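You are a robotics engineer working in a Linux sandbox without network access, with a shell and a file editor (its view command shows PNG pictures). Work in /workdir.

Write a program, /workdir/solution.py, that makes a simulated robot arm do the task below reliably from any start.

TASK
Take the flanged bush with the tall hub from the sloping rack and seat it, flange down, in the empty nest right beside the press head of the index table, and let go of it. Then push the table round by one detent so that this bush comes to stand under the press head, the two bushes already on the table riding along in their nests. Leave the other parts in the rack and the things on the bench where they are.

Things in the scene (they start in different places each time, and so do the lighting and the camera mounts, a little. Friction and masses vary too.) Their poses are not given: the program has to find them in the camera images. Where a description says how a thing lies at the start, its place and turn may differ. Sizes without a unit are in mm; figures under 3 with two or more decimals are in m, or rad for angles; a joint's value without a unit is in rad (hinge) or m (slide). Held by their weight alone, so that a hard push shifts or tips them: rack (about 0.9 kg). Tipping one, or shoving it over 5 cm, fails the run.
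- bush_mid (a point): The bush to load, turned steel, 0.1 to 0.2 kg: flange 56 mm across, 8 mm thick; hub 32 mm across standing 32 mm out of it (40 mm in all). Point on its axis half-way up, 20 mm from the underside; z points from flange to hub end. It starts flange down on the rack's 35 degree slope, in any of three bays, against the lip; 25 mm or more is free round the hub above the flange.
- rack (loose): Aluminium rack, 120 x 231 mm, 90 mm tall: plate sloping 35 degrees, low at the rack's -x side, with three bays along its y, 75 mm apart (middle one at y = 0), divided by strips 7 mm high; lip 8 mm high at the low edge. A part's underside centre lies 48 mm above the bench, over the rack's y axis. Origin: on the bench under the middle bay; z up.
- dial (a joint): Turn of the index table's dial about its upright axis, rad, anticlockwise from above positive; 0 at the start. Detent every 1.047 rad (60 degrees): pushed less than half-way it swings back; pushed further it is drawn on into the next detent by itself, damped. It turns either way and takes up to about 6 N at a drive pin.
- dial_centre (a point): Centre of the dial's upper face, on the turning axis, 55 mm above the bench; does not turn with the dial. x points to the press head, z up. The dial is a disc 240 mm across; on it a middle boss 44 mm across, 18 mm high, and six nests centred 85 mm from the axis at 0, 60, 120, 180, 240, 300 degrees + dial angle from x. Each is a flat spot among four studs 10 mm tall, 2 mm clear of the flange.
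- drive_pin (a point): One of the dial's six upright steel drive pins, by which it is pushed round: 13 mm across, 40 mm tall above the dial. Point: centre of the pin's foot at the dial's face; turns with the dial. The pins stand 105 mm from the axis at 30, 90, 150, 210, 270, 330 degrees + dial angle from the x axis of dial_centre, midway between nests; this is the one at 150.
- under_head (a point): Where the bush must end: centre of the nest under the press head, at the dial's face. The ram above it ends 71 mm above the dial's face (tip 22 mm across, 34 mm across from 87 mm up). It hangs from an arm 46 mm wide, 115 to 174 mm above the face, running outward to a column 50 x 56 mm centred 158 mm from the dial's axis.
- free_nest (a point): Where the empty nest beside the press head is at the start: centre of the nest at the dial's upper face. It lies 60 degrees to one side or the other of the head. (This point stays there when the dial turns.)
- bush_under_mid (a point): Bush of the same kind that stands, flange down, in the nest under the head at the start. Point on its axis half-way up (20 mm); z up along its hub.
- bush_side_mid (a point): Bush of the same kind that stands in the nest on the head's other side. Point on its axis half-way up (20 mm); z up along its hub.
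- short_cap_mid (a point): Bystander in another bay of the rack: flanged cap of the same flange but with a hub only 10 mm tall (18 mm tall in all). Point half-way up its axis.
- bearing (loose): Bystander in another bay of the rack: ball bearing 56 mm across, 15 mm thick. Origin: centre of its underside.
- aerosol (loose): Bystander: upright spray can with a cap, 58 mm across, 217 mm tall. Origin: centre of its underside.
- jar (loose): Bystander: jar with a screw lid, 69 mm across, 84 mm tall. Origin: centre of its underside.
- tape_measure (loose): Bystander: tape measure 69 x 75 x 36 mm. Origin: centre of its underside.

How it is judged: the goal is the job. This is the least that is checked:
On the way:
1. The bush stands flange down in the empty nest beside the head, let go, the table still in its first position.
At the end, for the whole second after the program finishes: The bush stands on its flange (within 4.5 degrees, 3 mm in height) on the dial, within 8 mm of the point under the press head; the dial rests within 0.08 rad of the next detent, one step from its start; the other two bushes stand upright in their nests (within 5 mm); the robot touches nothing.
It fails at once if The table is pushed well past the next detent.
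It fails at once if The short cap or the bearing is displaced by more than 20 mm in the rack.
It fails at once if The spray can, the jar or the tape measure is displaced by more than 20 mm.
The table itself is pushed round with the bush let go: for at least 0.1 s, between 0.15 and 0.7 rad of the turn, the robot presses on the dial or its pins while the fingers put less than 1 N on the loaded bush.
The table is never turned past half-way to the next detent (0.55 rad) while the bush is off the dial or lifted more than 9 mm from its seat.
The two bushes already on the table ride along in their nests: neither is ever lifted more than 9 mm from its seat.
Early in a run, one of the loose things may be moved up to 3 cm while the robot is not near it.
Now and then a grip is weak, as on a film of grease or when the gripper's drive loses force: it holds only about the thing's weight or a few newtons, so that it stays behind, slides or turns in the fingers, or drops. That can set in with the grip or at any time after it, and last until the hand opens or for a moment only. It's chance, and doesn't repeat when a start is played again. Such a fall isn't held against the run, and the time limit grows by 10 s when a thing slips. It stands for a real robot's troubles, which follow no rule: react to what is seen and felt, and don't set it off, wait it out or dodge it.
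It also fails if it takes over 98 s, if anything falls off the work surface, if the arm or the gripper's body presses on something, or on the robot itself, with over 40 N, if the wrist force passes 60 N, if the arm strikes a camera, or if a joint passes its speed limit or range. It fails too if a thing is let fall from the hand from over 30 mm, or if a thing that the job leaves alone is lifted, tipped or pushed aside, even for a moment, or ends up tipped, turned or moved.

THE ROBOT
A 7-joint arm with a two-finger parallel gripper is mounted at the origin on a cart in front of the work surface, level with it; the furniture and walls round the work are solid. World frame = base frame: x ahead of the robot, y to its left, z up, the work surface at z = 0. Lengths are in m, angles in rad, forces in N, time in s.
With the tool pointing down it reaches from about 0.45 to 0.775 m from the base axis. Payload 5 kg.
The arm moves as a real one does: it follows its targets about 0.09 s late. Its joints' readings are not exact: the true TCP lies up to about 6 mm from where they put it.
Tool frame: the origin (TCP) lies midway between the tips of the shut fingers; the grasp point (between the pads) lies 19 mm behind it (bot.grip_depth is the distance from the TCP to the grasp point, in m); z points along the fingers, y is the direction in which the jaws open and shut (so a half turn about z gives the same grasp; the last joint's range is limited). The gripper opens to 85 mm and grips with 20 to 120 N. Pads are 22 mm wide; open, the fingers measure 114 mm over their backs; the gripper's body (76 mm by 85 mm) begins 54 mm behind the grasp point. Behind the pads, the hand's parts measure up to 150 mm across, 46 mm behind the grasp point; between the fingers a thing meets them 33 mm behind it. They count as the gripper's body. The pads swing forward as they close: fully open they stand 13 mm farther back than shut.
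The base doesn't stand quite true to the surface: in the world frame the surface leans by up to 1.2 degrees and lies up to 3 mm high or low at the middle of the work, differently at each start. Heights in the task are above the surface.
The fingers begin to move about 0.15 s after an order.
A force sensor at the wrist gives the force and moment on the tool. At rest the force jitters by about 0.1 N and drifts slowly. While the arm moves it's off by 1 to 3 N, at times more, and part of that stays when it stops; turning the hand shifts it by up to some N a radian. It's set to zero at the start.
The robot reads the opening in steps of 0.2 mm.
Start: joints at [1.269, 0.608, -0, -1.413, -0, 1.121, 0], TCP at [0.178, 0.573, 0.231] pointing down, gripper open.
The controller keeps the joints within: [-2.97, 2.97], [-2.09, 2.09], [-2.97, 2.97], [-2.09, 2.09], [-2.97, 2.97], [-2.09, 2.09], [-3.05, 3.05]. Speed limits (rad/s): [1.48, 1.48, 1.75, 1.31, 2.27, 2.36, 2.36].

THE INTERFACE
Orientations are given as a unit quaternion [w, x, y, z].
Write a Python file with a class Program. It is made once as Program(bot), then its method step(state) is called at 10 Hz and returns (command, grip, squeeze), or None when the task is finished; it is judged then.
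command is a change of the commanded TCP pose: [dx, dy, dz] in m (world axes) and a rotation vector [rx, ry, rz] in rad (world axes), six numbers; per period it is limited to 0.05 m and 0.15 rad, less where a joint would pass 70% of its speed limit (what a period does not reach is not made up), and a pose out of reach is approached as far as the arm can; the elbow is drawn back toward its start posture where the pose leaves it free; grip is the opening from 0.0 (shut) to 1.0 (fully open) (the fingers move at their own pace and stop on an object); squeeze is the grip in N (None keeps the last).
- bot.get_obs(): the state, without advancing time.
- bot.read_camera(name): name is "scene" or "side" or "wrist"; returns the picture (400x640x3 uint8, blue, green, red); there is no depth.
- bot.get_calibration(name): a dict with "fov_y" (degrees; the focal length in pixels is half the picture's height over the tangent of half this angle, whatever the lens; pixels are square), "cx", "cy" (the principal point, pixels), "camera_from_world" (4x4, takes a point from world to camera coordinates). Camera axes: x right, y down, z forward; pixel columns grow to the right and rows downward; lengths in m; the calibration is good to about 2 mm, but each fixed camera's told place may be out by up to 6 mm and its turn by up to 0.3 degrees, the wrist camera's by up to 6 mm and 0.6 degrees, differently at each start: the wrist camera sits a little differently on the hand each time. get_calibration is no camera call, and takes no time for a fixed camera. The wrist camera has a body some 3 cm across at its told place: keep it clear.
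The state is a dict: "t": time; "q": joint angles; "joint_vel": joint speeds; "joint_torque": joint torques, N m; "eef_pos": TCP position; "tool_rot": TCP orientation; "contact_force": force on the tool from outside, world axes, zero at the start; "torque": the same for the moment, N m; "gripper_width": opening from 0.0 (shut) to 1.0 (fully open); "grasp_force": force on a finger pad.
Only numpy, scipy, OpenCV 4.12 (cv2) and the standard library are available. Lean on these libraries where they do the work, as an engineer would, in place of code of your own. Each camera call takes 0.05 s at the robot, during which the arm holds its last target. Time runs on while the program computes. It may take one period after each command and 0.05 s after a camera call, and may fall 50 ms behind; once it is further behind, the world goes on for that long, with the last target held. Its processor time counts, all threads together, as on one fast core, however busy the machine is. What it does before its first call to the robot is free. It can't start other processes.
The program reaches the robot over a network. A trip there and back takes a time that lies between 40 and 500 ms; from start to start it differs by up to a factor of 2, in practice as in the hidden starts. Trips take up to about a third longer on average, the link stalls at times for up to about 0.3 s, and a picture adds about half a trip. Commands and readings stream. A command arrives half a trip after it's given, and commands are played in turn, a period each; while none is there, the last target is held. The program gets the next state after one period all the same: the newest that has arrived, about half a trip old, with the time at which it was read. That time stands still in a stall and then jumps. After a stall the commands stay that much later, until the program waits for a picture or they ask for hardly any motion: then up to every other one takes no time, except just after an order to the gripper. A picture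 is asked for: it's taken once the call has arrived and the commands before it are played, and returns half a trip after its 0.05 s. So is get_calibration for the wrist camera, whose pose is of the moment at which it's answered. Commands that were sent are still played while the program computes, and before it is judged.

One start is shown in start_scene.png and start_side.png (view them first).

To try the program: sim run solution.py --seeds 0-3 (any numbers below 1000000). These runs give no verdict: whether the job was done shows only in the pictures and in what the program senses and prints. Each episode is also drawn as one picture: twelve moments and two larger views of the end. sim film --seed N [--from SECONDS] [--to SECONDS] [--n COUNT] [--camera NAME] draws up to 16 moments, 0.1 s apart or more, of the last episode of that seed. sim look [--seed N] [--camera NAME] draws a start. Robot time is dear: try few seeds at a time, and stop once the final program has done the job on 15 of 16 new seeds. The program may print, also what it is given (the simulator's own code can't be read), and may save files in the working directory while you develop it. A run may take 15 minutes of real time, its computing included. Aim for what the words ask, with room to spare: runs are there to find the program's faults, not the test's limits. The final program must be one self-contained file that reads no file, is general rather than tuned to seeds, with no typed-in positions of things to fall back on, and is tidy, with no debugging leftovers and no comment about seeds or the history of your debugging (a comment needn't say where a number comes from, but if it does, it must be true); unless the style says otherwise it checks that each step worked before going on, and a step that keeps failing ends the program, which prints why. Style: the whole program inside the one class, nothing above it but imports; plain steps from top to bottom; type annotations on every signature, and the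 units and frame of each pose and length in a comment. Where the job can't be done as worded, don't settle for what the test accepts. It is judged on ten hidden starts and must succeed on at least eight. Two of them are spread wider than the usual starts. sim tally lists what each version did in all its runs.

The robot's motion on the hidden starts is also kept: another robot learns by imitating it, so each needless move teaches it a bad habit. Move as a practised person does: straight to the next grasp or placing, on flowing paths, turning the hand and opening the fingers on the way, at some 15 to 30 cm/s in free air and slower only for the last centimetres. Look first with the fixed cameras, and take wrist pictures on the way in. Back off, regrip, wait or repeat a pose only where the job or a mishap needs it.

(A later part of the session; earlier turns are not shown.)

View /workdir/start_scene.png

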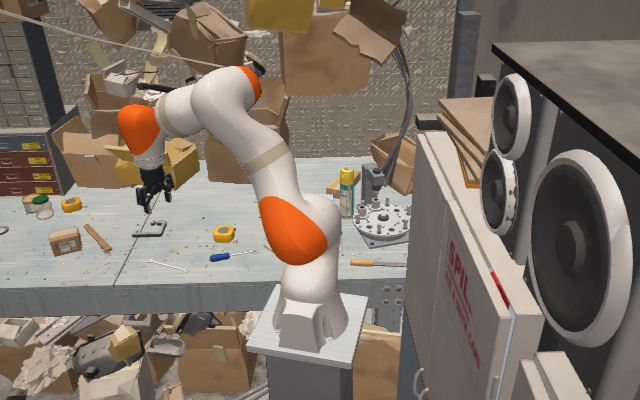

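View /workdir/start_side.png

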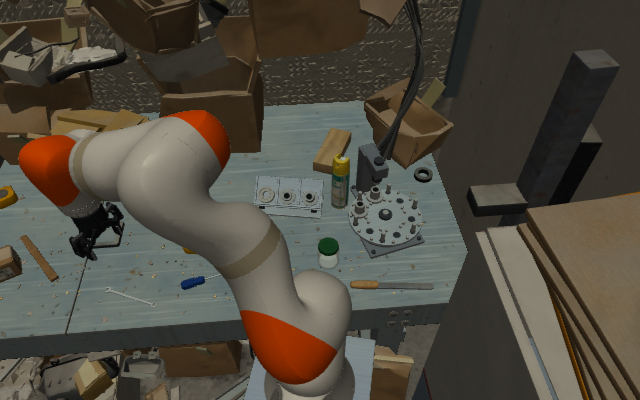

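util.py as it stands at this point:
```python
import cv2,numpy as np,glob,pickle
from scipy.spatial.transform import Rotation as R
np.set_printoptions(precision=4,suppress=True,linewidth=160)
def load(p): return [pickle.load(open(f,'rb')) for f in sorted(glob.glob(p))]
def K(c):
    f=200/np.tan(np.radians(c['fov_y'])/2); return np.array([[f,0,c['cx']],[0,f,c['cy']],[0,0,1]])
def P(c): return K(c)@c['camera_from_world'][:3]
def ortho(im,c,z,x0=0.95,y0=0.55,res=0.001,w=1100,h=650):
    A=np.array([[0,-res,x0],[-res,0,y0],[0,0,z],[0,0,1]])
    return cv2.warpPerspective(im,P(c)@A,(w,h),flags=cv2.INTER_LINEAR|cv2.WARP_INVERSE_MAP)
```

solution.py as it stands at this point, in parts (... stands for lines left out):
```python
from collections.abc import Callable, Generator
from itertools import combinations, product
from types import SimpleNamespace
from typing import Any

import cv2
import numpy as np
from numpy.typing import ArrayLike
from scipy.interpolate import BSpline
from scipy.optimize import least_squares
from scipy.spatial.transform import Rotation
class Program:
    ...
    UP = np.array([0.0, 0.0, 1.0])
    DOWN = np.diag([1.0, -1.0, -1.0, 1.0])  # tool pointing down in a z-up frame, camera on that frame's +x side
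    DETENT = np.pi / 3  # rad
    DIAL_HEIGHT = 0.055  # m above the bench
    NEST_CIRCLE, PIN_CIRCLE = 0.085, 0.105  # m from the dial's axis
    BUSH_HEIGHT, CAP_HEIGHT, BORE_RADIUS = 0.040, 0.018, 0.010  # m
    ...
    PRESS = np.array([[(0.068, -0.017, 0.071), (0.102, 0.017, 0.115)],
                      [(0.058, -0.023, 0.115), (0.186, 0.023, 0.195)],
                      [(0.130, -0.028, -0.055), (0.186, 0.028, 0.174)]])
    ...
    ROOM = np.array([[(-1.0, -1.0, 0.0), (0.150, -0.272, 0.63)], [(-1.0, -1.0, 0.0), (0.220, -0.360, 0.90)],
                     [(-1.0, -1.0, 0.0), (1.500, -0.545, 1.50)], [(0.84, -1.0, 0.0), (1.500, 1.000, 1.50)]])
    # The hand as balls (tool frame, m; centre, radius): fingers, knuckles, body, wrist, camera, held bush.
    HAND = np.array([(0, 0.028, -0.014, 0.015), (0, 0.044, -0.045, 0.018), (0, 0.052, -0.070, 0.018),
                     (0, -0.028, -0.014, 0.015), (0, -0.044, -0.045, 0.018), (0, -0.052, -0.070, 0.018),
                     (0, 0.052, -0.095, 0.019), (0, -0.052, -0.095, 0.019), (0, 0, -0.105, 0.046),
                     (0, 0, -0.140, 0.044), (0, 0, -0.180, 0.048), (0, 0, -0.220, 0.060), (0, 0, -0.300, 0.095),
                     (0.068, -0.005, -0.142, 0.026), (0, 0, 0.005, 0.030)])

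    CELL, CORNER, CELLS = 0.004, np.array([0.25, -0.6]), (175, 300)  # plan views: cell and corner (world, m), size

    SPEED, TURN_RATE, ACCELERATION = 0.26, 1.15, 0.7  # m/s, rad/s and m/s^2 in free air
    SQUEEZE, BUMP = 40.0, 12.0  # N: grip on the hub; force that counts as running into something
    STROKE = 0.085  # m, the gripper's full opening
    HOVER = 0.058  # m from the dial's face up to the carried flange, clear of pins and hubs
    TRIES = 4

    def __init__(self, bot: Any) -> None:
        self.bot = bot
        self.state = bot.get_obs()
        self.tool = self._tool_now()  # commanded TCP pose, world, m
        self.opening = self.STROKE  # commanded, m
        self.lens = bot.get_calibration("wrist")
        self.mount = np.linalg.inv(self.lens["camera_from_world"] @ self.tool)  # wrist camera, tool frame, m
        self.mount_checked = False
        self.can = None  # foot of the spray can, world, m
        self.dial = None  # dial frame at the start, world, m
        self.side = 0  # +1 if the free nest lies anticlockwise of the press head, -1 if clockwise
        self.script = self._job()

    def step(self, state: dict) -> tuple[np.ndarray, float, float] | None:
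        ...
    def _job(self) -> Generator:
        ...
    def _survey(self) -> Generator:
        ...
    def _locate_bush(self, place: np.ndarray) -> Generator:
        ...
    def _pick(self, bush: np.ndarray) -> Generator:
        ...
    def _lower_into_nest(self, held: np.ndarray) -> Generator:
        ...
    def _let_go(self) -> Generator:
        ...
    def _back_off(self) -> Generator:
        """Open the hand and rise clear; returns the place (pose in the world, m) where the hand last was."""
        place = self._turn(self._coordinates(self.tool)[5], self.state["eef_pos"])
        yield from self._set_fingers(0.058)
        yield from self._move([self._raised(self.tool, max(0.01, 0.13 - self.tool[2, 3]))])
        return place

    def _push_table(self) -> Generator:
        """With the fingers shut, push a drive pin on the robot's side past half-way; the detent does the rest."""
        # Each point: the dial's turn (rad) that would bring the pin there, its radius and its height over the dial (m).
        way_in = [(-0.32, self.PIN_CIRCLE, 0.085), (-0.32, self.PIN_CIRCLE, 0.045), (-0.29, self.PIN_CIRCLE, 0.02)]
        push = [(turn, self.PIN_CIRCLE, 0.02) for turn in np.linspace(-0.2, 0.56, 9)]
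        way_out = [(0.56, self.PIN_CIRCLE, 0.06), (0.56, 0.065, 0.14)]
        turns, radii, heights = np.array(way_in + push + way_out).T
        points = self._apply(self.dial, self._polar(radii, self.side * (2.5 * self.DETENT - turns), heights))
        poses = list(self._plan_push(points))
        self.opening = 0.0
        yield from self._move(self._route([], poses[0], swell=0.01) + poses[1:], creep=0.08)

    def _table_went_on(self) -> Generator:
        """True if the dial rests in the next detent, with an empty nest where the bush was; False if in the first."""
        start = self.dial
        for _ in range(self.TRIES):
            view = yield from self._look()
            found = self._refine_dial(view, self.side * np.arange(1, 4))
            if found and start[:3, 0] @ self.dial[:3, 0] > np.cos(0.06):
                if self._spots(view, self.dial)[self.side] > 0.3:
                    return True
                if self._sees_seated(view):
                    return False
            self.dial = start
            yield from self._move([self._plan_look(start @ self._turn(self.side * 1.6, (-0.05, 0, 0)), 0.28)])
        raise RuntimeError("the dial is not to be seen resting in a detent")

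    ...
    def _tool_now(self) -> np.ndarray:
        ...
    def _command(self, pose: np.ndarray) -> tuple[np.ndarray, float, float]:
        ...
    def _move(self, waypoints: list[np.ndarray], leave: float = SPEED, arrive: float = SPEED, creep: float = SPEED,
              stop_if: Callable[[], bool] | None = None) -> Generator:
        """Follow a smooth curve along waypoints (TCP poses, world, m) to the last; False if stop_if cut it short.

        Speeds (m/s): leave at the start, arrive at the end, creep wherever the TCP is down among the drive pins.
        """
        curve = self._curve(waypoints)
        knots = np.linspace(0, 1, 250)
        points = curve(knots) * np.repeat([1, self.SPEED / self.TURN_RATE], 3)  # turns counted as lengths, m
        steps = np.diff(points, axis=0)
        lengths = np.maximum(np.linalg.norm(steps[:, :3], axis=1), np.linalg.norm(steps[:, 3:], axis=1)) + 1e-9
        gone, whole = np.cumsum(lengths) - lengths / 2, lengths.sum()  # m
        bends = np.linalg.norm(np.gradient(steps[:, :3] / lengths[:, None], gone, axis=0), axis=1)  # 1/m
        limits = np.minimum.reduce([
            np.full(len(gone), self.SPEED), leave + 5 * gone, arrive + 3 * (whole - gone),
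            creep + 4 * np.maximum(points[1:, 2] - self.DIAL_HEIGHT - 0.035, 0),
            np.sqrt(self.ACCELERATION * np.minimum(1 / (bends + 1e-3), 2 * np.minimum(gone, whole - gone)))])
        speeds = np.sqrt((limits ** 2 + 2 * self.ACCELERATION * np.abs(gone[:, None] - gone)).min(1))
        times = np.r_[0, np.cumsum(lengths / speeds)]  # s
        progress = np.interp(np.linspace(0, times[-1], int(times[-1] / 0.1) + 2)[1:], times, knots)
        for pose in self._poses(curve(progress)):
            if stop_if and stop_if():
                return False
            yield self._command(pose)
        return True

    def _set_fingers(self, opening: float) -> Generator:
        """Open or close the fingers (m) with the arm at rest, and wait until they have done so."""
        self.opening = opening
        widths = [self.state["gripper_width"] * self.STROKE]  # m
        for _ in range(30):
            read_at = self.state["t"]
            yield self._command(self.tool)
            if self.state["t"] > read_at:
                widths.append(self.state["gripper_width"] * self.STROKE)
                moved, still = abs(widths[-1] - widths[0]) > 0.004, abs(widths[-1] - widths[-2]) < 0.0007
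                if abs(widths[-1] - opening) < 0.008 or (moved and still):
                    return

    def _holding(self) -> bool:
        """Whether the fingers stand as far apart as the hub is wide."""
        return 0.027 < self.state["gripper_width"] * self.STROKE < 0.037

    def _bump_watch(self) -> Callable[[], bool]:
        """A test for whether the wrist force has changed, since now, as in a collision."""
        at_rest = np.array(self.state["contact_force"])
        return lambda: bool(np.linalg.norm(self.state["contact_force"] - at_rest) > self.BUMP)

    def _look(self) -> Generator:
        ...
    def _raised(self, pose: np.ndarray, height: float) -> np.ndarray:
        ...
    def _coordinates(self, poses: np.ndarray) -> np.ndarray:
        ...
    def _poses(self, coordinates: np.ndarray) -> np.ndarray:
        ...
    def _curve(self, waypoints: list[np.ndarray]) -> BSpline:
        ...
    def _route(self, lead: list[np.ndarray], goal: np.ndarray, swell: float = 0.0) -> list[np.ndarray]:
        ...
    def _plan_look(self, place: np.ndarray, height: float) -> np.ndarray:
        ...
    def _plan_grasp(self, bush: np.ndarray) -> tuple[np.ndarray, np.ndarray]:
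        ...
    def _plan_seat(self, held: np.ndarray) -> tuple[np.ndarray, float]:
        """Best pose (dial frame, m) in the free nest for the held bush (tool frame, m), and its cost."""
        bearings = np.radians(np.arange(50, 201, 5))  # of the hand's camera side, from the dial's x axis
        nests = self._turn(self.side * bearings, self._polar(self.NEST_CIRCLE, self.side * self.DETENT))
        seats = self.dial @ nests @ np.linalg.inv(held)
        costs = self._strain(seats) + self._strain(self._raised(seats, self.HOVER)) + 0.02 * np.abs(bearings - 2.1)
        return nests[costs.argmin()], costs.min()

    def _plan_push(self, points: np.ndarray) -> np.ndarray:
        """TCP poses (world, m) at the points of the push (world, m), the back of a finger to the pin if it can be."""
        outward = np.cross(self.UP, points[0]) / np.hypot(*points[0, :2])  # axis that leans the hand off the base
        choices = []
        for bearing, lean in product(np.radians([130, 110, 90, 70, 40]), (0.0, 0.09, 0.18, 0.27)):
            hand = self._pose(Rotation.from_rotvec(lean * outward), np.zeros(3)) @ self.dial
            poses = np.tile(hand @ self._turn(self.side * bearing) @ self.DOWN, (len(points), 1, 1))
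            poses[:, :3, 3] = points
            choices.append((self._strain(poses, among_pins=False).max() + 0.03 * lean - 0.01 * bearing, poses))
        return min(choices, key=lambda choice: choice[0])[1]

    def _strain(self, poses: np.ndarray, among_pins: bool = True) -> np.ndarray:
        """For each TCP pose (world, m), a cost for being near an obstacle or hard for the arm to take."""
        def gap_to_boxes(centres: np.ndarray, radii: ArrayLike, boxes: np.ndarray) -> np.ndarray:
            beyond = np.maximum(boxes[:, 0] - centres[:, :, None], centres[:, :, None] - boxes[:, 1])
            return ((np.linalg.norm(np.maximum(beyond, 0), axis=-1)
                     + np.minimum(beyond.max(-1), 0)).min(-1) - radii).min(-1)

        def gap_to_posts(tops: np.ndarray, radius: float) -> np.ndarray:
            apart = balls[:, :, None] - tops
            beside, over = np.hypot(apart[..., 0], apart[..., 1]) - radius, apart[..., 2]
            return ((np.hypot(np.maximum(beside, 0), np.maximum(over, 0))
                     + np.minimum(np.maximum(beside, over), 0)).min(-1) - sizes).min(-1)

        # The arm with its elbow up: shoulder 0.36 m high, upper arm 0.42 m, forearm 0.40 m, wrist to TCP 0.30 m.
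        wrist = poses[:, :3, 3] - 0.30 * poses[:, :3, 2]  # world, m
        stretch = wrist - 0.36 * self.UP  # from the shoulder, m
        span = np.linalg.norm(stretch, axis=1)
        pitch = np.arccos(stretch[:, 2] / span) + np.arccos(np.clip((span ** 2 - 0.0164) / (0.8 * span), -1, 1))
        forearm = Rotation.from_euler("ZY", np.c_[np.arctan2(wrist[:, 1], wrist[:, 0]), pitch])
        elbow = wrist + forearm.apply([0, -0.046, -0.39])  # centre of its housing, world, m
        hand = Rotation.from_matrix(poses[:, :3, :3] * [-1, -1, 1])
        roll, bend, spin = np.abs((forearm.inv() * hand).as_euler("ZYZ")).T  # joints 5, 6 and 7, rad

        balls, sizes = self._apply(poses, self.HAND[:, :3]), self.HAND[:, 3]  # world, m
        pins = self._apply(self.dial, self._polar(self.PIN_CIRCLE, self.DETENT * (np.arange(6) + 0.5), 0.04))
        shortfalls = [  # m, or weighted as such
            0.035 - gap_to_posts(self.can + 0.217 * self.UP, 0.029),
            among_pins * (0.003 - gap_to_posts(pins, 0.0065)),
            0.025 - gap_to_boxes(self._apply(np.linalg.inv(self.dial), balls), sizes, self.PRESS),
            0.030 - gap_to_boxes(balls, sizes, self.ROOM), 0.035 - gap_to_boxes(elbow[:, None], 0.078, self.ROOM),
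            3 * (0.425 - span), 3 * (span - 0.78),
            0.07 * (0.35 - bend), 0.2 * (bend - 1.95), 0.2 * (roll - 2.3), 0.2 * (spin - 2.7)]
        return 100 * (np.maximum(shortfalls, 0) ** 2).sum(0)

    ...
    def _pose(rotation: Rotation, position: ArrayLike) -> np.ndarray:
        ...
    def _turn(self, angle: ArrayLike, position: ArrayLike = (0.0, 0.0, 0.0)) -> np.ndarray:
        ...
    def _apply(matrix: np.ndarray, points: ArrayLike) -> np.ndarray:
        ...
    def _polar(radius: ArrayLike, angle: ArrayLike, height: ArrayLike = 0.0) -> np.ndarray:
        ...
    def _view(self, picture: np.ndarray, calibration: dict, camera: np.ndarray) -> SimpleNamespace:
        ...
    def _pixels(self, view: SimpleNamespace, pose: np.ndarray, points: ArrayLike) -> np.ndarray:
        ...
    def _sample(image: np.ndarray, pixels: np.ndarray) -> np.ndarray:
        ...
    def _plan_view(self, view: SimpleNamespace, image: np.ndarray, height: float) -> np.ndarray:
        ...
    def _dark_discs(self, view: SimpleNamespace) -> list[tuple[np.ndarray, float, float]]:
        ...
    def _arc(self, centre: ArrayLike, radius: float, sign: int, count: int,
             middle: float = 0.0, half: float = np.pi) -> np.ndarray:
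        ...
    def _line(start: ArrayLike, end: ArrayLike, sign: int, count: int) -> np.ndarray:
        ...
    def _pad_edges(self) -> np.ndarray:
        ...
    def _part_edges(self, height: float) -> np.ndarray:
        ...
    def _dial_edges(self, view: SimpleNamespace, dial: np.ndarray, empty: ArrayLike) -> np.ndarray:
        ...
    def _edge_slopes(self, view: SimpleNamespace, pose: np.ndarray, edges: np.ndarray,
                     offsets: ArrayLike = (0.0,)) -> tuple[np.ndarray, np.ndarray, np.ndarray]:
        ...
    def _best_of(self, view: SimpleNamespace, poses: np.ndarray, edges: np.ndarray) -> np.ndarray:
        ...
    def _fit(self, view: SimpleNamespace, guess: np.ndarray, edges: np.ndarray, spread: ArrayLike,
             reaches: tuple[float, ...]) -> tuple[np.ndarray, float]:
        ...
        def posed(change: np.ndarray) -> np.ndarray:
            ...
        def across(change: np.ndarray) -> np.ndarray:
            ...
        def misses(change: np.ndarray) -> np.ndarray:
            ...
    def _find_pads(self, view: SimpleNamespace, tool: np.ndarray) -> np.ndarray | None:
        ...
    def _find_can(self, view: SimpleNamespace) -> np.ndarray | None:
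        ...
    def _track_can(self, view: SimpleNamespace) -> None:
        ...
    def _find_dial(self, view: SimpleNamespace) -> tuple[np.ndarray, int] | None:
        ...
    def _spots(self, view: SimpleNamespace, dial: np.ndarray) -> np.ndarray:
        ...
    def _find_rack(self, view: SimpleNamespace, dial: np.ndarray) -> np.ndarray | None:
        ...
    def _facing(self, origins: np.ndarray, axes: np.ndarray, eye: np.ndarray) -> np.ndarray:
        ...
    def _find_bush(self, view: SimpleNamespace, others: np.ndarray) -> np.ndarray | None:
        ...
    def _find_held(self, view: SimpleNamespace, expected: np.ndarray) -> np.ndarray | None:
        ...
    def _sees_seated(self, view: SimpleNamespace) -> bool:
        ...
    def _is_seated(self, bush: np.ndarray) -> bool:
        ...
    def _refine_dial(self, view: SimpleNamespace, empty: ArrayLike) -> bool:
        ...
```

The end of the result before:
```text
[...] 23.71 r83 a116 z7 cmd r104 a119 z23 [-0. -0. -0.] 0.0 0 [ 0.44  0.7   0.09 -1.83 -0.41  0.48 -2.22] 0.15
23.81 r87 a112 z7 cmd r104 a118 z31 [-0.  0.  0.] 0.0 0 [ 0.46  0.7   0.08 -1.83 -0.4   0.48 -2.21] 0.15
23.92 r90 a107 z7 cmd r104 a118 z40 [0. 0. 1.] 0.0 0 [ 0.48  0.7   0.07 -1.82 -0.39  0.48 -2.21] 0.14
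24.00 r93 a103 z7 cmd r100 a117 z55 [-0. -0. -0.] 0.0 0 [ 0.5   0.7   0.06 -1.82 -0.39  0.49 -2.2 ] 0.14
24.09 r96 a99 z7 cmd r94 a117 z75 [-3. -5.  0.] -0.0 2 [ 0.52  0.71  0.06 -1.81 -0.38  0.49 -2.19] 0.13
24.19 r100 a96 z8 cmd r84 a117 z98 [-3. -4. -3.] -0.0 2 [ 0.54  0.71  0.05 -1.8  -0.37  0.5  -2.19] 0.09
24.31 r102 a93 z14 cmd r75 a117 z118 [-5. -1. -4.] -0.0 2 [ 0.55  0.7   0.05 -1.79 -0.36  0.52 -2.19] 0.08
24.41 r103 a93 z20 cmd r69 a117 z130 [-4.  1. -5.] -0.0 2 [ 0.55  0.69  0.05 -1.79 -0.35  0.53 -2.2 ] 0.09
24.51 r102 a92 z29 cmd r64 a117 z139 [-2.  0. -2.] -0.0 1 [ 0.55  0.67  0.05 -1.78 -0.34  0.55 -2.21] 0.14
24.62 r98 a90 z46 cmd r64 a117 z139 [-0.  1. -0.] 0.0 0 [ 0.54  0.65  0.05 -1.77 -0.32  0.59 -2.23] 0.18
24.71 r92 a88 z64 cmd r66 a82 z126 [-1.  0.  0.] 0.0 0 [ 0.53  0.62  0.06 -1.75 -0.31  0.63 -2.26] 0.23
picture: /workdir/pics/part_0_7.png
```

```bash
cd /workdir; cat > ik.py <<'E'
from util import *
AX=np.array([[0,0,1],[0,1,0],[0,0,1],[0,-1,0],[0,0,1],[0,1,0],[0,0,1.]])
L=np.array([0.36,0,0.42,0,0.4,0,0.2994])
Q0=np.array([1.269,0.608,0,-1.413,0,1.121,0]);VL=np.array([1.48,1.48,1.75,1.31,2.27,2.36,2.36])
def fk(q):
    M=R.from_rotvec(AX*q[:,None]).as_matrix();A=np.eye(3);p=np.zeros(3);o=[];a=[];fr=[]
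    for i in range(7):
        o.append(p);a.append(A@AX[i]);A=A@M[i];p=p+A[:,2]*L[i];fr.append((A,p))
    o=np.array(o);a=np.array(a);T=np.eye(4);T[:3,:3]=A*[-1,-1,1];T[:3,3]=p
    return T,np.vstack([np.cross(a,p-o).T,a.T]),fr
def err(T,G): return np.r_[G[:3,3]-T[:3,3],R.from_matrix(G[:3,:3]@T[:3,:3].T).as_rotvec()]
def stepq(q,G,k,w):
    T,J,_=fk(q);Ji=np.linalg.pinv(J);q=q+Ji@err(T,G)+(np.eye(7)-Ji@J)@(k*w*(Q0-q))
    for _ in range(2):
        T,J,_=fk(q);q=q+J.T@np.linalg.solve(J@J.T+1e-6*np.eye(6),err(T,G))
    return q
if __name__=='__main__':
    RR=load('data/r*')[1:]
    st=RR[0]['log'][50][0];print(fk(st['q'])[0][:3,3]-st['eef_pos'])
    # regress the null-space motion on the posture error
    X=[];Y=[]
    for r in RR:
        for (a,_,_),(b,_,_) in zip(r['log'],r['log'][1:]):
            dt=b['t']-a['t']
            if .08<dt<.12:
                q=(a['q']+b['q'])/2;n=np.linalg.svd(fk(q)[1])[2][-1]
                mv=np.linalg.norm(b['eef_pos']-a['eef_pos'])
                X.append(np.r_[n*(Q0-q),mv]);Y.append(n@(b['q']-a['q'])/dt*.1)
    X=np.array(X);Y=np.array(Y)
    for lo,hi in ((0,1e-4),(1e-4,.003),(.003,.01),(.01,1)):
        m=(X[:,7]>=lo)&(X[:,7]<hi);c=np.linalg.lstsq(X[m,:7],Y[m])[0];print(m.sum(),c,Y[m].std(),(Y[m]-X[m,:7]@c).std())
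    m=X[:,7]>.003;s=X[m,:7].sum(1);i=np.argsort(s);print(np.c_[s[i],Y[m][i]][::60].T)
E
python3 ik.py
```

```text
[ 0. -0.  0.]
173 [-0.0065  0.161  -0.0062  0.      0.0118  0.0252 -0.0073] 0.007360955974373898 0.004780449335280401
122 [-0.0033  0.1011  0.0129 -0.      0.0347  0.0437 -0.0052] 0.01131912706316619 0.004376331840168234
260 [-0.0008  0.3034  0.04    0.      0.0279 -0.0081 -0.0014] 0.009553199584621577 0.0032258464169354953
588 [-0.0001  0.2155  0.0482  0.      0.059   0.1433 -0.002 ] 0.008842233828664527 0.0038539208309501245
[[-1.3698 -1.2112 -0.7433 -0.4935 -0.3596 -0.2709 -0.1694 -0.0963 -0.0513 -0.0176 -0.      0.1002  0.1734  0.3706  1.0593]
 [ 0.0081  0.0034  0.01    0.0099  0.0103 -0.0102  0.0058  0.0105  0.0054  0.0044  0.0128 -0.0046 -0.0068 -0.0031 -0.0097]]
```

```bash
cd /workdir; cat > ik2.py <<'E'
from ik import *
import itertools
RR=load('data/r*')[1:]
def simulate(r,f):
    q=Q0.copy();out=[];last=fk(q)[0];pics=list(r['pics']);E=[]
    for st,G,_ in r['log']:
        e=err(last,G);last=G
        T,J,_=fk(q);Ji=np.linalg.pinv(J);N=np.eye(7)-Ji@J
        q=q+Ji@err(T,G)+f(q,e,N,Ji@e)
        for _ in range(2):
            T,J,_=fk(q);q=q+J.T@np.linalg.solve(J@J.T+1e-6*np.eye(6),err(T,G))
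        out.append(q)
    return np.array(out)
r=RR[4]
A=[]
for r in RR:
  for (a,_,_),(b,_,_) in zip(r['log'],r['log'][1:]):
    dt=b['t']-a['t']
    if .09<dt<.11:
        q=(a['q']+b['q'])/2;n=np.linalg.svd(fk(q)[1])[2][-1];n*=np.sign(n[2])
        dq=(b['q']-a['q'])/dt*.1;e=err(fk(a['q'])[0],fk(b['q'])[0])/dt*.1
        A.append([n@dq,n[2]*-q[2],n@(Q0-q),np.linalg.norm(e[:3]),np.linalg.norm(e[3:]),np.linalg.norm(dq-n*(n@dq)),n@((Q0-q)*[0,1,1,1,1,1,0]),n@((Q0-q)*[0,1,1,1,0,0,0])])
A=np.array(A)
W=np.full((900,1800,3),255,np.uint8)
for j,(c,s) in enumerate([(1,900),(2,200),(6,400),(7,900),(3,9000),(5,1500)]):
    x0,y0=300+600*(j%3),225+450*(j//3);cv2.line(W,(x0-290,y0),(x0+290,y0),0);cv2.line(W,(x0,y0-220),(x0,y0+220),0)
    for a in A: cv2.circle(W,(int(x0+a[c]*s),int(y0-a[0]*7000)),2,(255,0,0) if a[3]<.001 else (0,160,0) if a[3]<.01 else (0,0,255),-1)
cv2.imwrite('m.png',W)
E
python3 ik2.py
```

View /workdir/m.png

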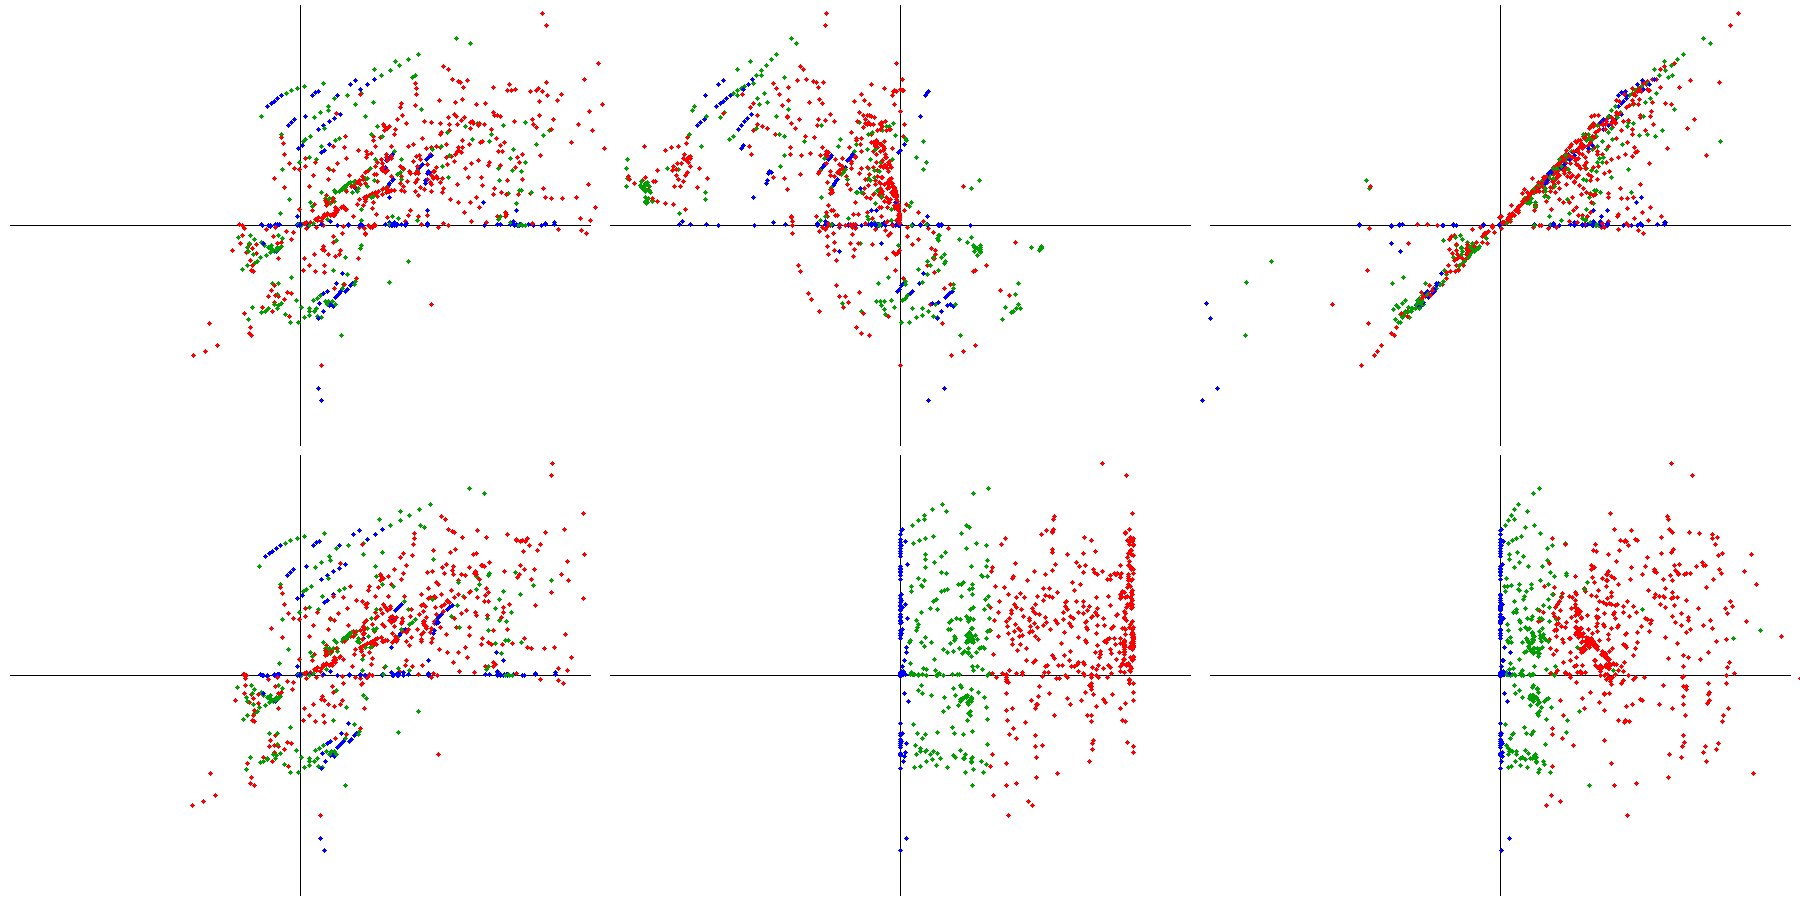

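```bash
cd /workdir; python3 - <<'E'
s=open('solution.py').read()
def sub(a,b,new):
    global s
    i=s.index(a);j=s.index(b,i) if b else len(s)
    s=s[:i]+new+s[j:]
def rep(a,b):
    global s
    assert s.count(a)==1,a
    s=s.replace(a,b)
rep("    CELL, CORNER, CELLS =",'''    # The arm: each joint's axis, the length (m) along z that follows it, and its speed limit (rad/s).
    AXES = np.array([(0, 0, 1), (0, 1, 0), (0, 0, 1), (0, -1, 0), (0, 0, 1), (0, 1, 0), (0, 0, 1)], float)
    LINKS = np.array([0.36, 0.0, 0.42, 0.0, 0.40, 0.0, 0.2994])
    JOINT_SPEEDS = np.array([1.48, 1.48, 1.75, 1.31, 2.27, 2.36, 2.36])

    CELL, CORNER, CELLS =''')
rep("        self.opening = self.STROKE  # commanded, m\n","        self.opening = self.STROKE  # commanded, m\n        self.posture = np.array(self.state[\"q\"])  # joint angles that the controller draws the elbow back to, rad\n")
sub("        speeds = np.sqrt((limits","    def _set_fingers",'''        clock = np.r_[0, np.cumsum(lengths / limits)]  # s
        rates = self._joint_rates(self._poses(curve(knots[::5])), clock[::5])
        limits /= np.maximum(1.0, np.repeat(rates, 5) / 0.55)  # the controller drops motion beyond 70%
        speeds = np.sqrt((limits ** 2 + 2 * self.ACCELERATION * np.abs(gone[:, None] - gone)).min(1))
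        times = np.r_[0, np.cumsum(lengths / speeds)]  # s
        progress = np.interp(np.linspace(0, times[-1], int(times[-1] / 0.1) + 2)[1:], times, knots)
        for pose in self._poses(curve(progress)):
            if stop_if and stop_if():
                return False
            yield self._command(pose)
        return True

    def _joint_rates(self, poses: np.ndarray, clock: np.ndarray) -> np.ndarray:
        """Highest joint speed, as a share of its limit, between TCP poses (world, m) passed at these times (s)."""
        joints, rates = np.array(self.state["q"]), []
        for goal, span in zip([poses[0], *poses], np.r_[0, 0, np.diff(clock)]):
            frames = list(accumulate(Rotation.from_rotvec(self.AXES * joints[:, None]).as_matrix(), np.matmul))
            links = np.array(frames)[:, :, 2] * self.LINKS[:, None]  # world, m
            axes = np.einsum("jab,jb->ja", frames, self.AXES)
            jacobian = np.c_[np.cross(axes, np.cumsum(links[::-1], axis=0)[::-1]), axes].T
            miss = np.r_[goal[:3, 3] - links.sum(0),
                         Rotation.from_matrix(goal[:3, :3] @ (frames[-1] * [-1, -1, 1]).T).as_rotvec()]
            pull = 0.5 * span * (self.posture - joints) * [0, 1, 1, 1, 1, 1, 0]
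            change = pull + np.linalg.lstsq(jacobian, miss - jacobian @ pull, rcond=0.003)[0]
            joints += change
            rates.append(np.abs(change / self.JOINT_SPEEDS).max() / max(span, 1e-6))
        return np.array(rates[2:])

''')
rep("knots = np.linspace(0, 1, 250)","knots = np.linspace(0, 1, 251)")
rep("from itertools import combinations","from itertools import accumulate, combinations")
sub("    def _push_table","    def _table_went_on",'''    def _push_table(self) -> Generator:
        """With the fingers shut, push a drive pin on the robot's side past half-way; the detent does the rest."""
        poses = self._plan_push()
        self.opening = 0.0
        jammed = self._bump_watch(self.JAM)
        if not (yield from self._move(self._route([], poses[0], swell=0.01) + poses[1:], creep=0.08, stop_if=jammed)):
            print("The hand met too much resistance at the drive pin.")
            yield from self._move([self._raised(self.tool, 0.06), poses[-1]])

''')
sub("    def _plan_push","    def _strain",'''    def _plan_push(self) -> list[np.ndarray]:
        """TCP poses (world, m) down behind the pin at 150 degrees, along its circle, and up to where the dial shows.

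        The flat back of a finger meets the pin and turns with it: a finger's corner would catch on it.
        """
        # Angle (rad) from the dial's x axis toward the free nest's side, radius (m), height over the dial (m).
        way_in = [(2.94, self.PIN_CIRCLE, 0.085), (2.94, self.PIN_CIRCLE, 0.045), (2.91, self.PIN_CIRCLE, 0.02)]
        push = [(angle, self.PIN_CIRCLE, 0.02) for angle in np.linspace(2.82, 2.06, 9)]
        way_out = [(2.06, self.PIN_CIRCLE, 0.06), (2.06, 0.065, 0.14)]
        angles, radii, heights = np.array(way_in + push + way_out).T
        points = self._apply(self.dial, self._polar(radii, self.side * angles, heights))  # world, m
        outward = np.cross(self.UP, points[0]) / np.hypot(*points[0, :2])  # axis that leans the hand off the base
        camera_out, camera_in = np.minimum(angles, 2.33), np.minimum(angles, 2.75) - np.pi  # rad
        choices = []
        for bearings, lean in product((camera_out, camera_in), (0.0, 0.09, 0.18, 0.27)):
            poses = self._pose(Rotation.from_rotvec(lean * outward), np.zeros(3)) @ self.dial
            poses = poses @ self._turn(self.side * bearings) @ self.DOWN
            poses[:, :3, 3] = points
            turning = np.abs(self._coordinates(poses[0])[5] - self._coordinates(self.tool)[5])  # rad
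            choices.append((self._strain(poses, among_pins=False).max() + 0.03 * lean + 0.004 * turning, list(poses)))
        return min(choices, key=lambda choice: choice[0])[1]

''')
rep('''    SQUEEZE, BUMP = 40.0, 12.0  # N: grip on the hub; force that counts as running into something
''','''    SQUEEZE = 40.0  # N, grip on the hub
    BUMP, JAM = 12.0, 22.0  # N at the wrist that count as running into something, and as too much for the dial
''')
rep("def _bump_watch(self) ->","def _bump_watch(self, force: float = BUMP) ->");rep("- at_rest) > self.BUMP)","- at_rest) > force)")
rep("has changed, since now, as in a collision.","has changed, since now, by more than a force (N).")
rep("0.2 * (spin - 2.7)","0.3 * (spin - 2.8)")
open('solution.py','w').write(s)
E
cat > kin.py <<'E'
from ik import *
from solution import Program
import sys,io,contextlib
from multiprocessing import Pool
W=np.array([0,1,1,1,1,1,0]);LIM=np.array([2.97,2.09,2.97,2.09,2.97,2.09,3.05])
def layout(g,wide):
    u=lambda a,b,w:g.uniform(a-w*wide,b+w*wide)
    while True:
        if g.random()<.5: d=(u(.49,.57,.02),u(-.22,-.05,.03),u(-.45,.3,.15));r=(u(.44,.63,.02),u(.13,.39,.03),u(-.6,.7,.15))
        else: d=(u(.48,.59,.02),u(.18,.36,.03),u(-.55,.55,.15));r=(u(.41,.64,.02),u(-.27,0,.03),u(-.5,.55,.15))
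        c=np.array([u(.64,.73,.02),u(-.08,.17,.02),0])
        D=p0._turn(d[2],(d[0],d[1],.055));K=p0._turn(r[2],(r[0],r[1],0))
        cl=p0._apply(np.linalg.inv(D),c)[0];ck=p0._apply(np.linalg.inv(K),c)[0];dk=p0._apply(np.linalg.inv(K),D[:3,3])[0]
        box=lambda x:np.linalg.norm(np.maximum(abs(x[:2])-[.06,.116],0))
        if np.hypot(*cl[:2])<.172 or np.hypot(cl[0]-.158,cl[1])<.1 or box(ck)<.05 or box(dk)<.14: continue
        B=K@p0._pose(R.from_euler('y',-.611),(0,.075*g.integers(-1,2),.048))
        if not .44<np.hypot(*B[:2,3])<.72: continue
        return D,int(g.choice([-1,1])),K,B,c
p0=Program.__new__(Program)
class Bot:
    def __init__(s): s.q=Q0.copy();s.w=1.;s.t=0
    def get_obs(s):
        T=fk(s.q)[0];return dict(t=s.t,q=s.q.copy(),joint_vel=np.zeros(7),eef_pos=T[:3,3],tool_rot=R.from_matrix(T[:3,:3]).as_quat(scalar_first=True),contact_force=np.zeros(3),gripper_width=s.w,grasp_force=40)
    def get_calibration(s,n): return dict(camera_from_world=np.eye(4))
    def read_camera(s,n): return None
class Sim(Program):
    def _view(s,*a): return None
    def _find_pads(s,*a): return None
    def _find_can(s,v): return s.L[4]
    def _track_can(s,v): pass
    def _find_dial(s,v):
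        s.n+=1;return (s.L[0],s.L[1]) if s.n>1 or s.L[0][1,3]<0 else None
    def _find_rack(s,*a): return s.L[2]@s._turn(0.,(0,0,.07))
    def _find_bush(s,*a): return s.L[3]
    def _find_held(s,v,e): return e
    def _refine_dial(s,*a): return True
    def _sees_seated(s,v): return True
    def _spots(s,*a): return np.ones(6)
    def _pick(s,b):
        s.ph='pick';h=yield from super()._pick(b);s.skew=round(np.degrees(np.arccos(-h[2,2])));s.ph='carry';n=s._plan_seat(h)[0];s.dir=round(abs(np.degrees(np.arctan2(n[1,0],n[0,0]))));return h
    def _push_table(s):
        s.ph='push';y=s._coordinates(s._plan_push()[0])[5]-s._coordinates(s.tool)[5];s.pt=round(np.degrees(y));yield from super()._push_table()
def gb(c,r,b):
    x=np.maximum(b[:,0]-c[:,None],c[:,None]-b[:,1]);return ((np.linalg.norm(np.maximum(x,0),axis=-1)+np.minimum(x.max(-1),0)).min(-1)-r).min()
def run(seed):
    L=layout(np.random.default_rng(seed),seed%2);b=Bot();p=Sim(b);p.L=L;p.n=0;p.ph='look';m={};Di=np.linalg.inv(L[0])
    def rec(k,v):
        if k not in m or v<m[k][0]: m[k]=(v,p.ph)
    with contextlib.redirect_stdout(io.StringIO()) as out:
      while (c:=p.step(b.get_obs())) is not None:
        T=fk(b.q)[0];G=T.copy();G[:3,3]+=c[0][:3];G[:3,:3]=R.from_rotvec(c[0][3:]).as_matrix()@T[:3,:3]
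        dq=np.clip(stepq(b.q,G,.05,W),-LIM,LIM)-b.q;sp=(abs(dq)/VL/.1).max();b.q=b.q+dq/max(1,sp/.7);b.t+=.1
        b.w=c[1] if not(p.ph in('pick','carry') and c[1]==0) else .36
        T,_,fr=fk(b.q);e=err(T,p.tool);rec('track',-np.linalg.norm(e[:3])-.1*np.linalg.norm(e[3:]))
        balls=p._apply(T,p.HAND[:,:3]);r=p.HAND[:,3]
        rec('press',gb(p._apply(Di,balls),r,p.PRESS));rec('room',gb(balls,r,p.ROOM))
        bs=np.hypot(*(balls-L[4])[:,:2].T)-.029;ov=balls[:,2]-.217;rec('can',(np.hypot(np.maximum(bs,0),np.maximum(ov,0))+np.minimum(np.maximum(bs,ov),0)-r).min())
        A,o=fr[3];rec('elbow',gb((o+A@[0,-.046,.01])[None],.078,p.ROOM));rec('q6',abs(b.q[5]));rec('lim',(LIM-abs(b.q)).min())
    return seed,m,b.t,p.skew,p.dir,p.pt,'Done' in out.getvalue(),L
if __name__=='__main__':
    with Pool(4) as P_: res=P_.map(run,range(int(sys.argv[1])))
    th=dict(track=-.003,press=.012,room=.012,can=.015,elbow=.012,q6=.0,lim=.01);nb=0
    for seed,m,t,sk,d,pt,ok,L in res:
        bad={k:(round(v[0]*1e3),v[1]) for k,v in m.items() if v[0]<th[k]}
        if bad or not ok:
            nb+=1;print(seed,ok,bad,'t',round(t,1),'skew',sk,'dir',d,'pturn',pt,'dial',L[0][:2,3].round(2),round(np.degrees(np.arctan2(L[0][1,0],L[0][0,0]))),L[1],'bush',L[3][:2,3].round(2),round(np.degrees(np.arctan2(L[2][1,0],L[2][0,0]))),'can',(p0._apply(np.linalg.inv(L[0]),L[4])[0,:2]*[1,L[1]]).round(2))
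    print(nb,'t',np.percentile([r[2] for r in res],[50,90,100]),'skew',np.unique([r[3] for r in res],return_counts=True),'pturn',np.percentile([abs(r[5]) for r in res],[50,70,80,90,100]),'q6',np.percentile([r[1]['q6'][0] for r in res],[0,5,20,50]))
E
time OMP_NUM_THREADS=1 python3 kin.py 400
```

```text
4 True {'press': (11, 'carry')} t 15.1 skew 20 dir 125 pturn 9 dial [0.54 0.36] -26 1 bush [ 0.57 -0.24] 20 can [ 0.2  -0.14]
7 True {'press': (7, 'carry')} t 13.6 skew 20 dir 75 pturn -58 dial [ 0.5  -0.19] -8 -1 bush [0.54 0.28] 48 can [ 0.18 -0.3 ]
15 True {'track': (-3, 'push'), 'press': (10, 'carry')} t 15.3 skew 25 dir 120 pturn 13 dial [0.58 0.23] -37 1 bush [ 0.57 -0.32] 18 can [ 0.19 -0.11]
25 True {'press': (-8, 'carry')} t 13.5 skew 30 dir 55 pturn -76 dial [ 0.47 -0.2 ] -12 -1 bush [0.48 0.11] 48 can [ 0.22 -0.19]
26 True {'press': (9, 'carry')} t 13.6 skew 20 dir 100 pturn -34 dial [ 0.51 -0.21] 5 -1 bush [0.61 0.2 ] 13 can [ 0.17 -0.25]
38 True {'press': (3, 'carry')} t 13.7 skew 20 dir 95 pturn -38 dial [ 0.5  -0.21] 6 -1 bush [0.56 0.31] 5 can [ 0.2  -0.21]
40 True {'press': (-5, 'carry')} t 15.3 skew 30 dir 120 pturn 17 dial [0.49 0.2 ] 9 1 bush [ 0.41 -0.33] -9 can [ 0.15 -0.11]
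61 True {'press': (11, 'push')} t 15.9 skew 20 dir 110 pturn -131 dial [ 0.47 -0.03] 24 1 bush [0.58 0.26] -29 can [ 0.28 -0.03]
70 True {'press': (3, 'carry'), 'elbow': (9, 'carry')} t 13.5 skew 30 dir 160 pturn 26 dial [ 0.49 -0.16] -18 -1 bush [0.43 0.12] -11 can [ 0.16 -0.18]
79 True {'press': (-32, 'carry')} t 15.4 skew 25 dir 120 pturn 13 dial [0.47 0.37] -37 1 bush [ 0.41 -0.26] 0 can [ 0.42 -0.23]
103 True {'press': (9, 'carry')} t 13.7 skew 25 dir 60 pturn -71 dial [ 0.47 -0.25] 3 -1 bush [0.49 0.11] -1 can [ 0.24 -0.21]
135 True {'track': (-6, 'carry'), 'lim': (0, 'carry')} t 14.7 skew 25 dir 120 pturn 15 dial [0.5  0.37] 39 1 bush [ 0.41 -0.18] 33 can [ 0.01 -0.28]
149 True {'press': (11, 'carry')} t 13.0 skew 20 dir 105 pturn -29 dial [ 0.5 -0.2] 10 -1 bush [0.53 0.16] 2 can [ 0.3  -0.25]
156 True {'press': (6, 'carry')} t 14.2 skew 20 dir 165 pturn 32 dial [ 0.49 -0.2 ] -23 -1 bush [0.45 0.39] 35 can [ 0.13 -0.25]
195 True {'press': (-1, 'carry')} t 13.8 skew 25 dir 85 pturn -47 dial [ 0.48 -0.22] 9 -1 bush [0.46 0.16] 37 can [ 0.18 -0.17]
205 True {'press': (12, 'carry')} t 15.1 skew 20 dir 120 pturn 14 dial [0.49 0.35] -25 1 bush [ 0.5  -0.18] -1 can [ 0.27 -0.25]
224 True {'press': (11, 'carry')} t 13.0 skew 25 dir 105 pturn -29 dial [ 0.5  -0.21] 14 -1 bush [0.48 0.13] -10 can [ 0.21 -0.1 ]
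263 True {'press': (-5, 'carry')} t 13.3 skew 20 dir 70 pturn -62 dial [ 0.48 -0.23] 1 -1 bush [0.49 0.15] -6 can [ 0.2  -0.39]
305 True {'press': (7, 'carry')} t 14.6 skew 30 dir 120 pturn 12 dial [0.5  0.21] -39 1 bush [ 0.43 -0.18] -6 can [ 0.33 -0.08]
317 True {'track': (-15, 'carry'), 'press': (-2, 'carry'), 'lim': (0, 'carry')} t 15.6 skew 30 dir 120 pturn 17 dial [0.49 0.39] 25 1 bush [ 0.39 -0.26] -29 can [ 0.06 -0.28]
325 True {'elbow': (-76, 'carry')} t 14.8 skew 35 dir 175 pturn 44 dial [ 0.55 -0.22] -17 -1 bush [0.41 0.19] 14 can [ 0.03 -0.29]
327 True {'press': (11, 'carry')} t 14.9 skew 20 dir 120 pturn 14 dial [0.49 0.29] -29 1 bush [ 0.56 -0.2 ] 28 can [ 0.3  -0.11]
330 True {'press': (-5, 'carry')} t 14.4 skew 20 dir 65 pturn -68 dial [ 0.49 -0.22] -8 -1 bush [0.54 0.34] 31 can [ 0.15 -0.24]
333 True {'can': (14, 'carry')} t 14.8 skew 10 dir 135 pturn 1 dial [0.58 0.28] 25 -1 bush [ 0.62 -0.03] 24 can [0.04 0.18]
335 True {'press': (12, 'carry')} t 13.7 skew 20 dir 80 pturn -54 dial [ 0.53 -0.2 ] -12 -1 bush [0.64 0.2 ] -13 can [ 0.12 -0.15]
343 True {'press': (11, 'push')} t 15.3 skew 20 dir 85 pturn 106 dial [0.47 0.21] -32 -1 bush [ 0.45 -0.28] -17 can [0.31 0.17]
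372 True {'press': (9, 'carry')} t 14.6 skew 20 dir 120 pturn 14 dial [0.51 0.31] -29 1 bush [ 0.59 -0.14] -8 can [ 0.3  -0.12]
373 True {'press': (8, 'carry')} t 14.5 skew 20 dir 125 pturn 9 dial [0.54 0.34] -34 1 bush [ 0.61 -0.15] 20 can [ 0.35 -0.2 ]
28 t [13.9  15.81 18.2 ] skew (array([10, 15, 20, 25, 30, 35, 40]), array([  6,   5, 275,  54,  41,  15,   4])) pturn [ 15.   18.  101.2 141.  208. ] q6 [0.0005 0.268  0.3262 0.4043]

real	0m56.801s
user	3m32.114s
sys	0m10.263s
```

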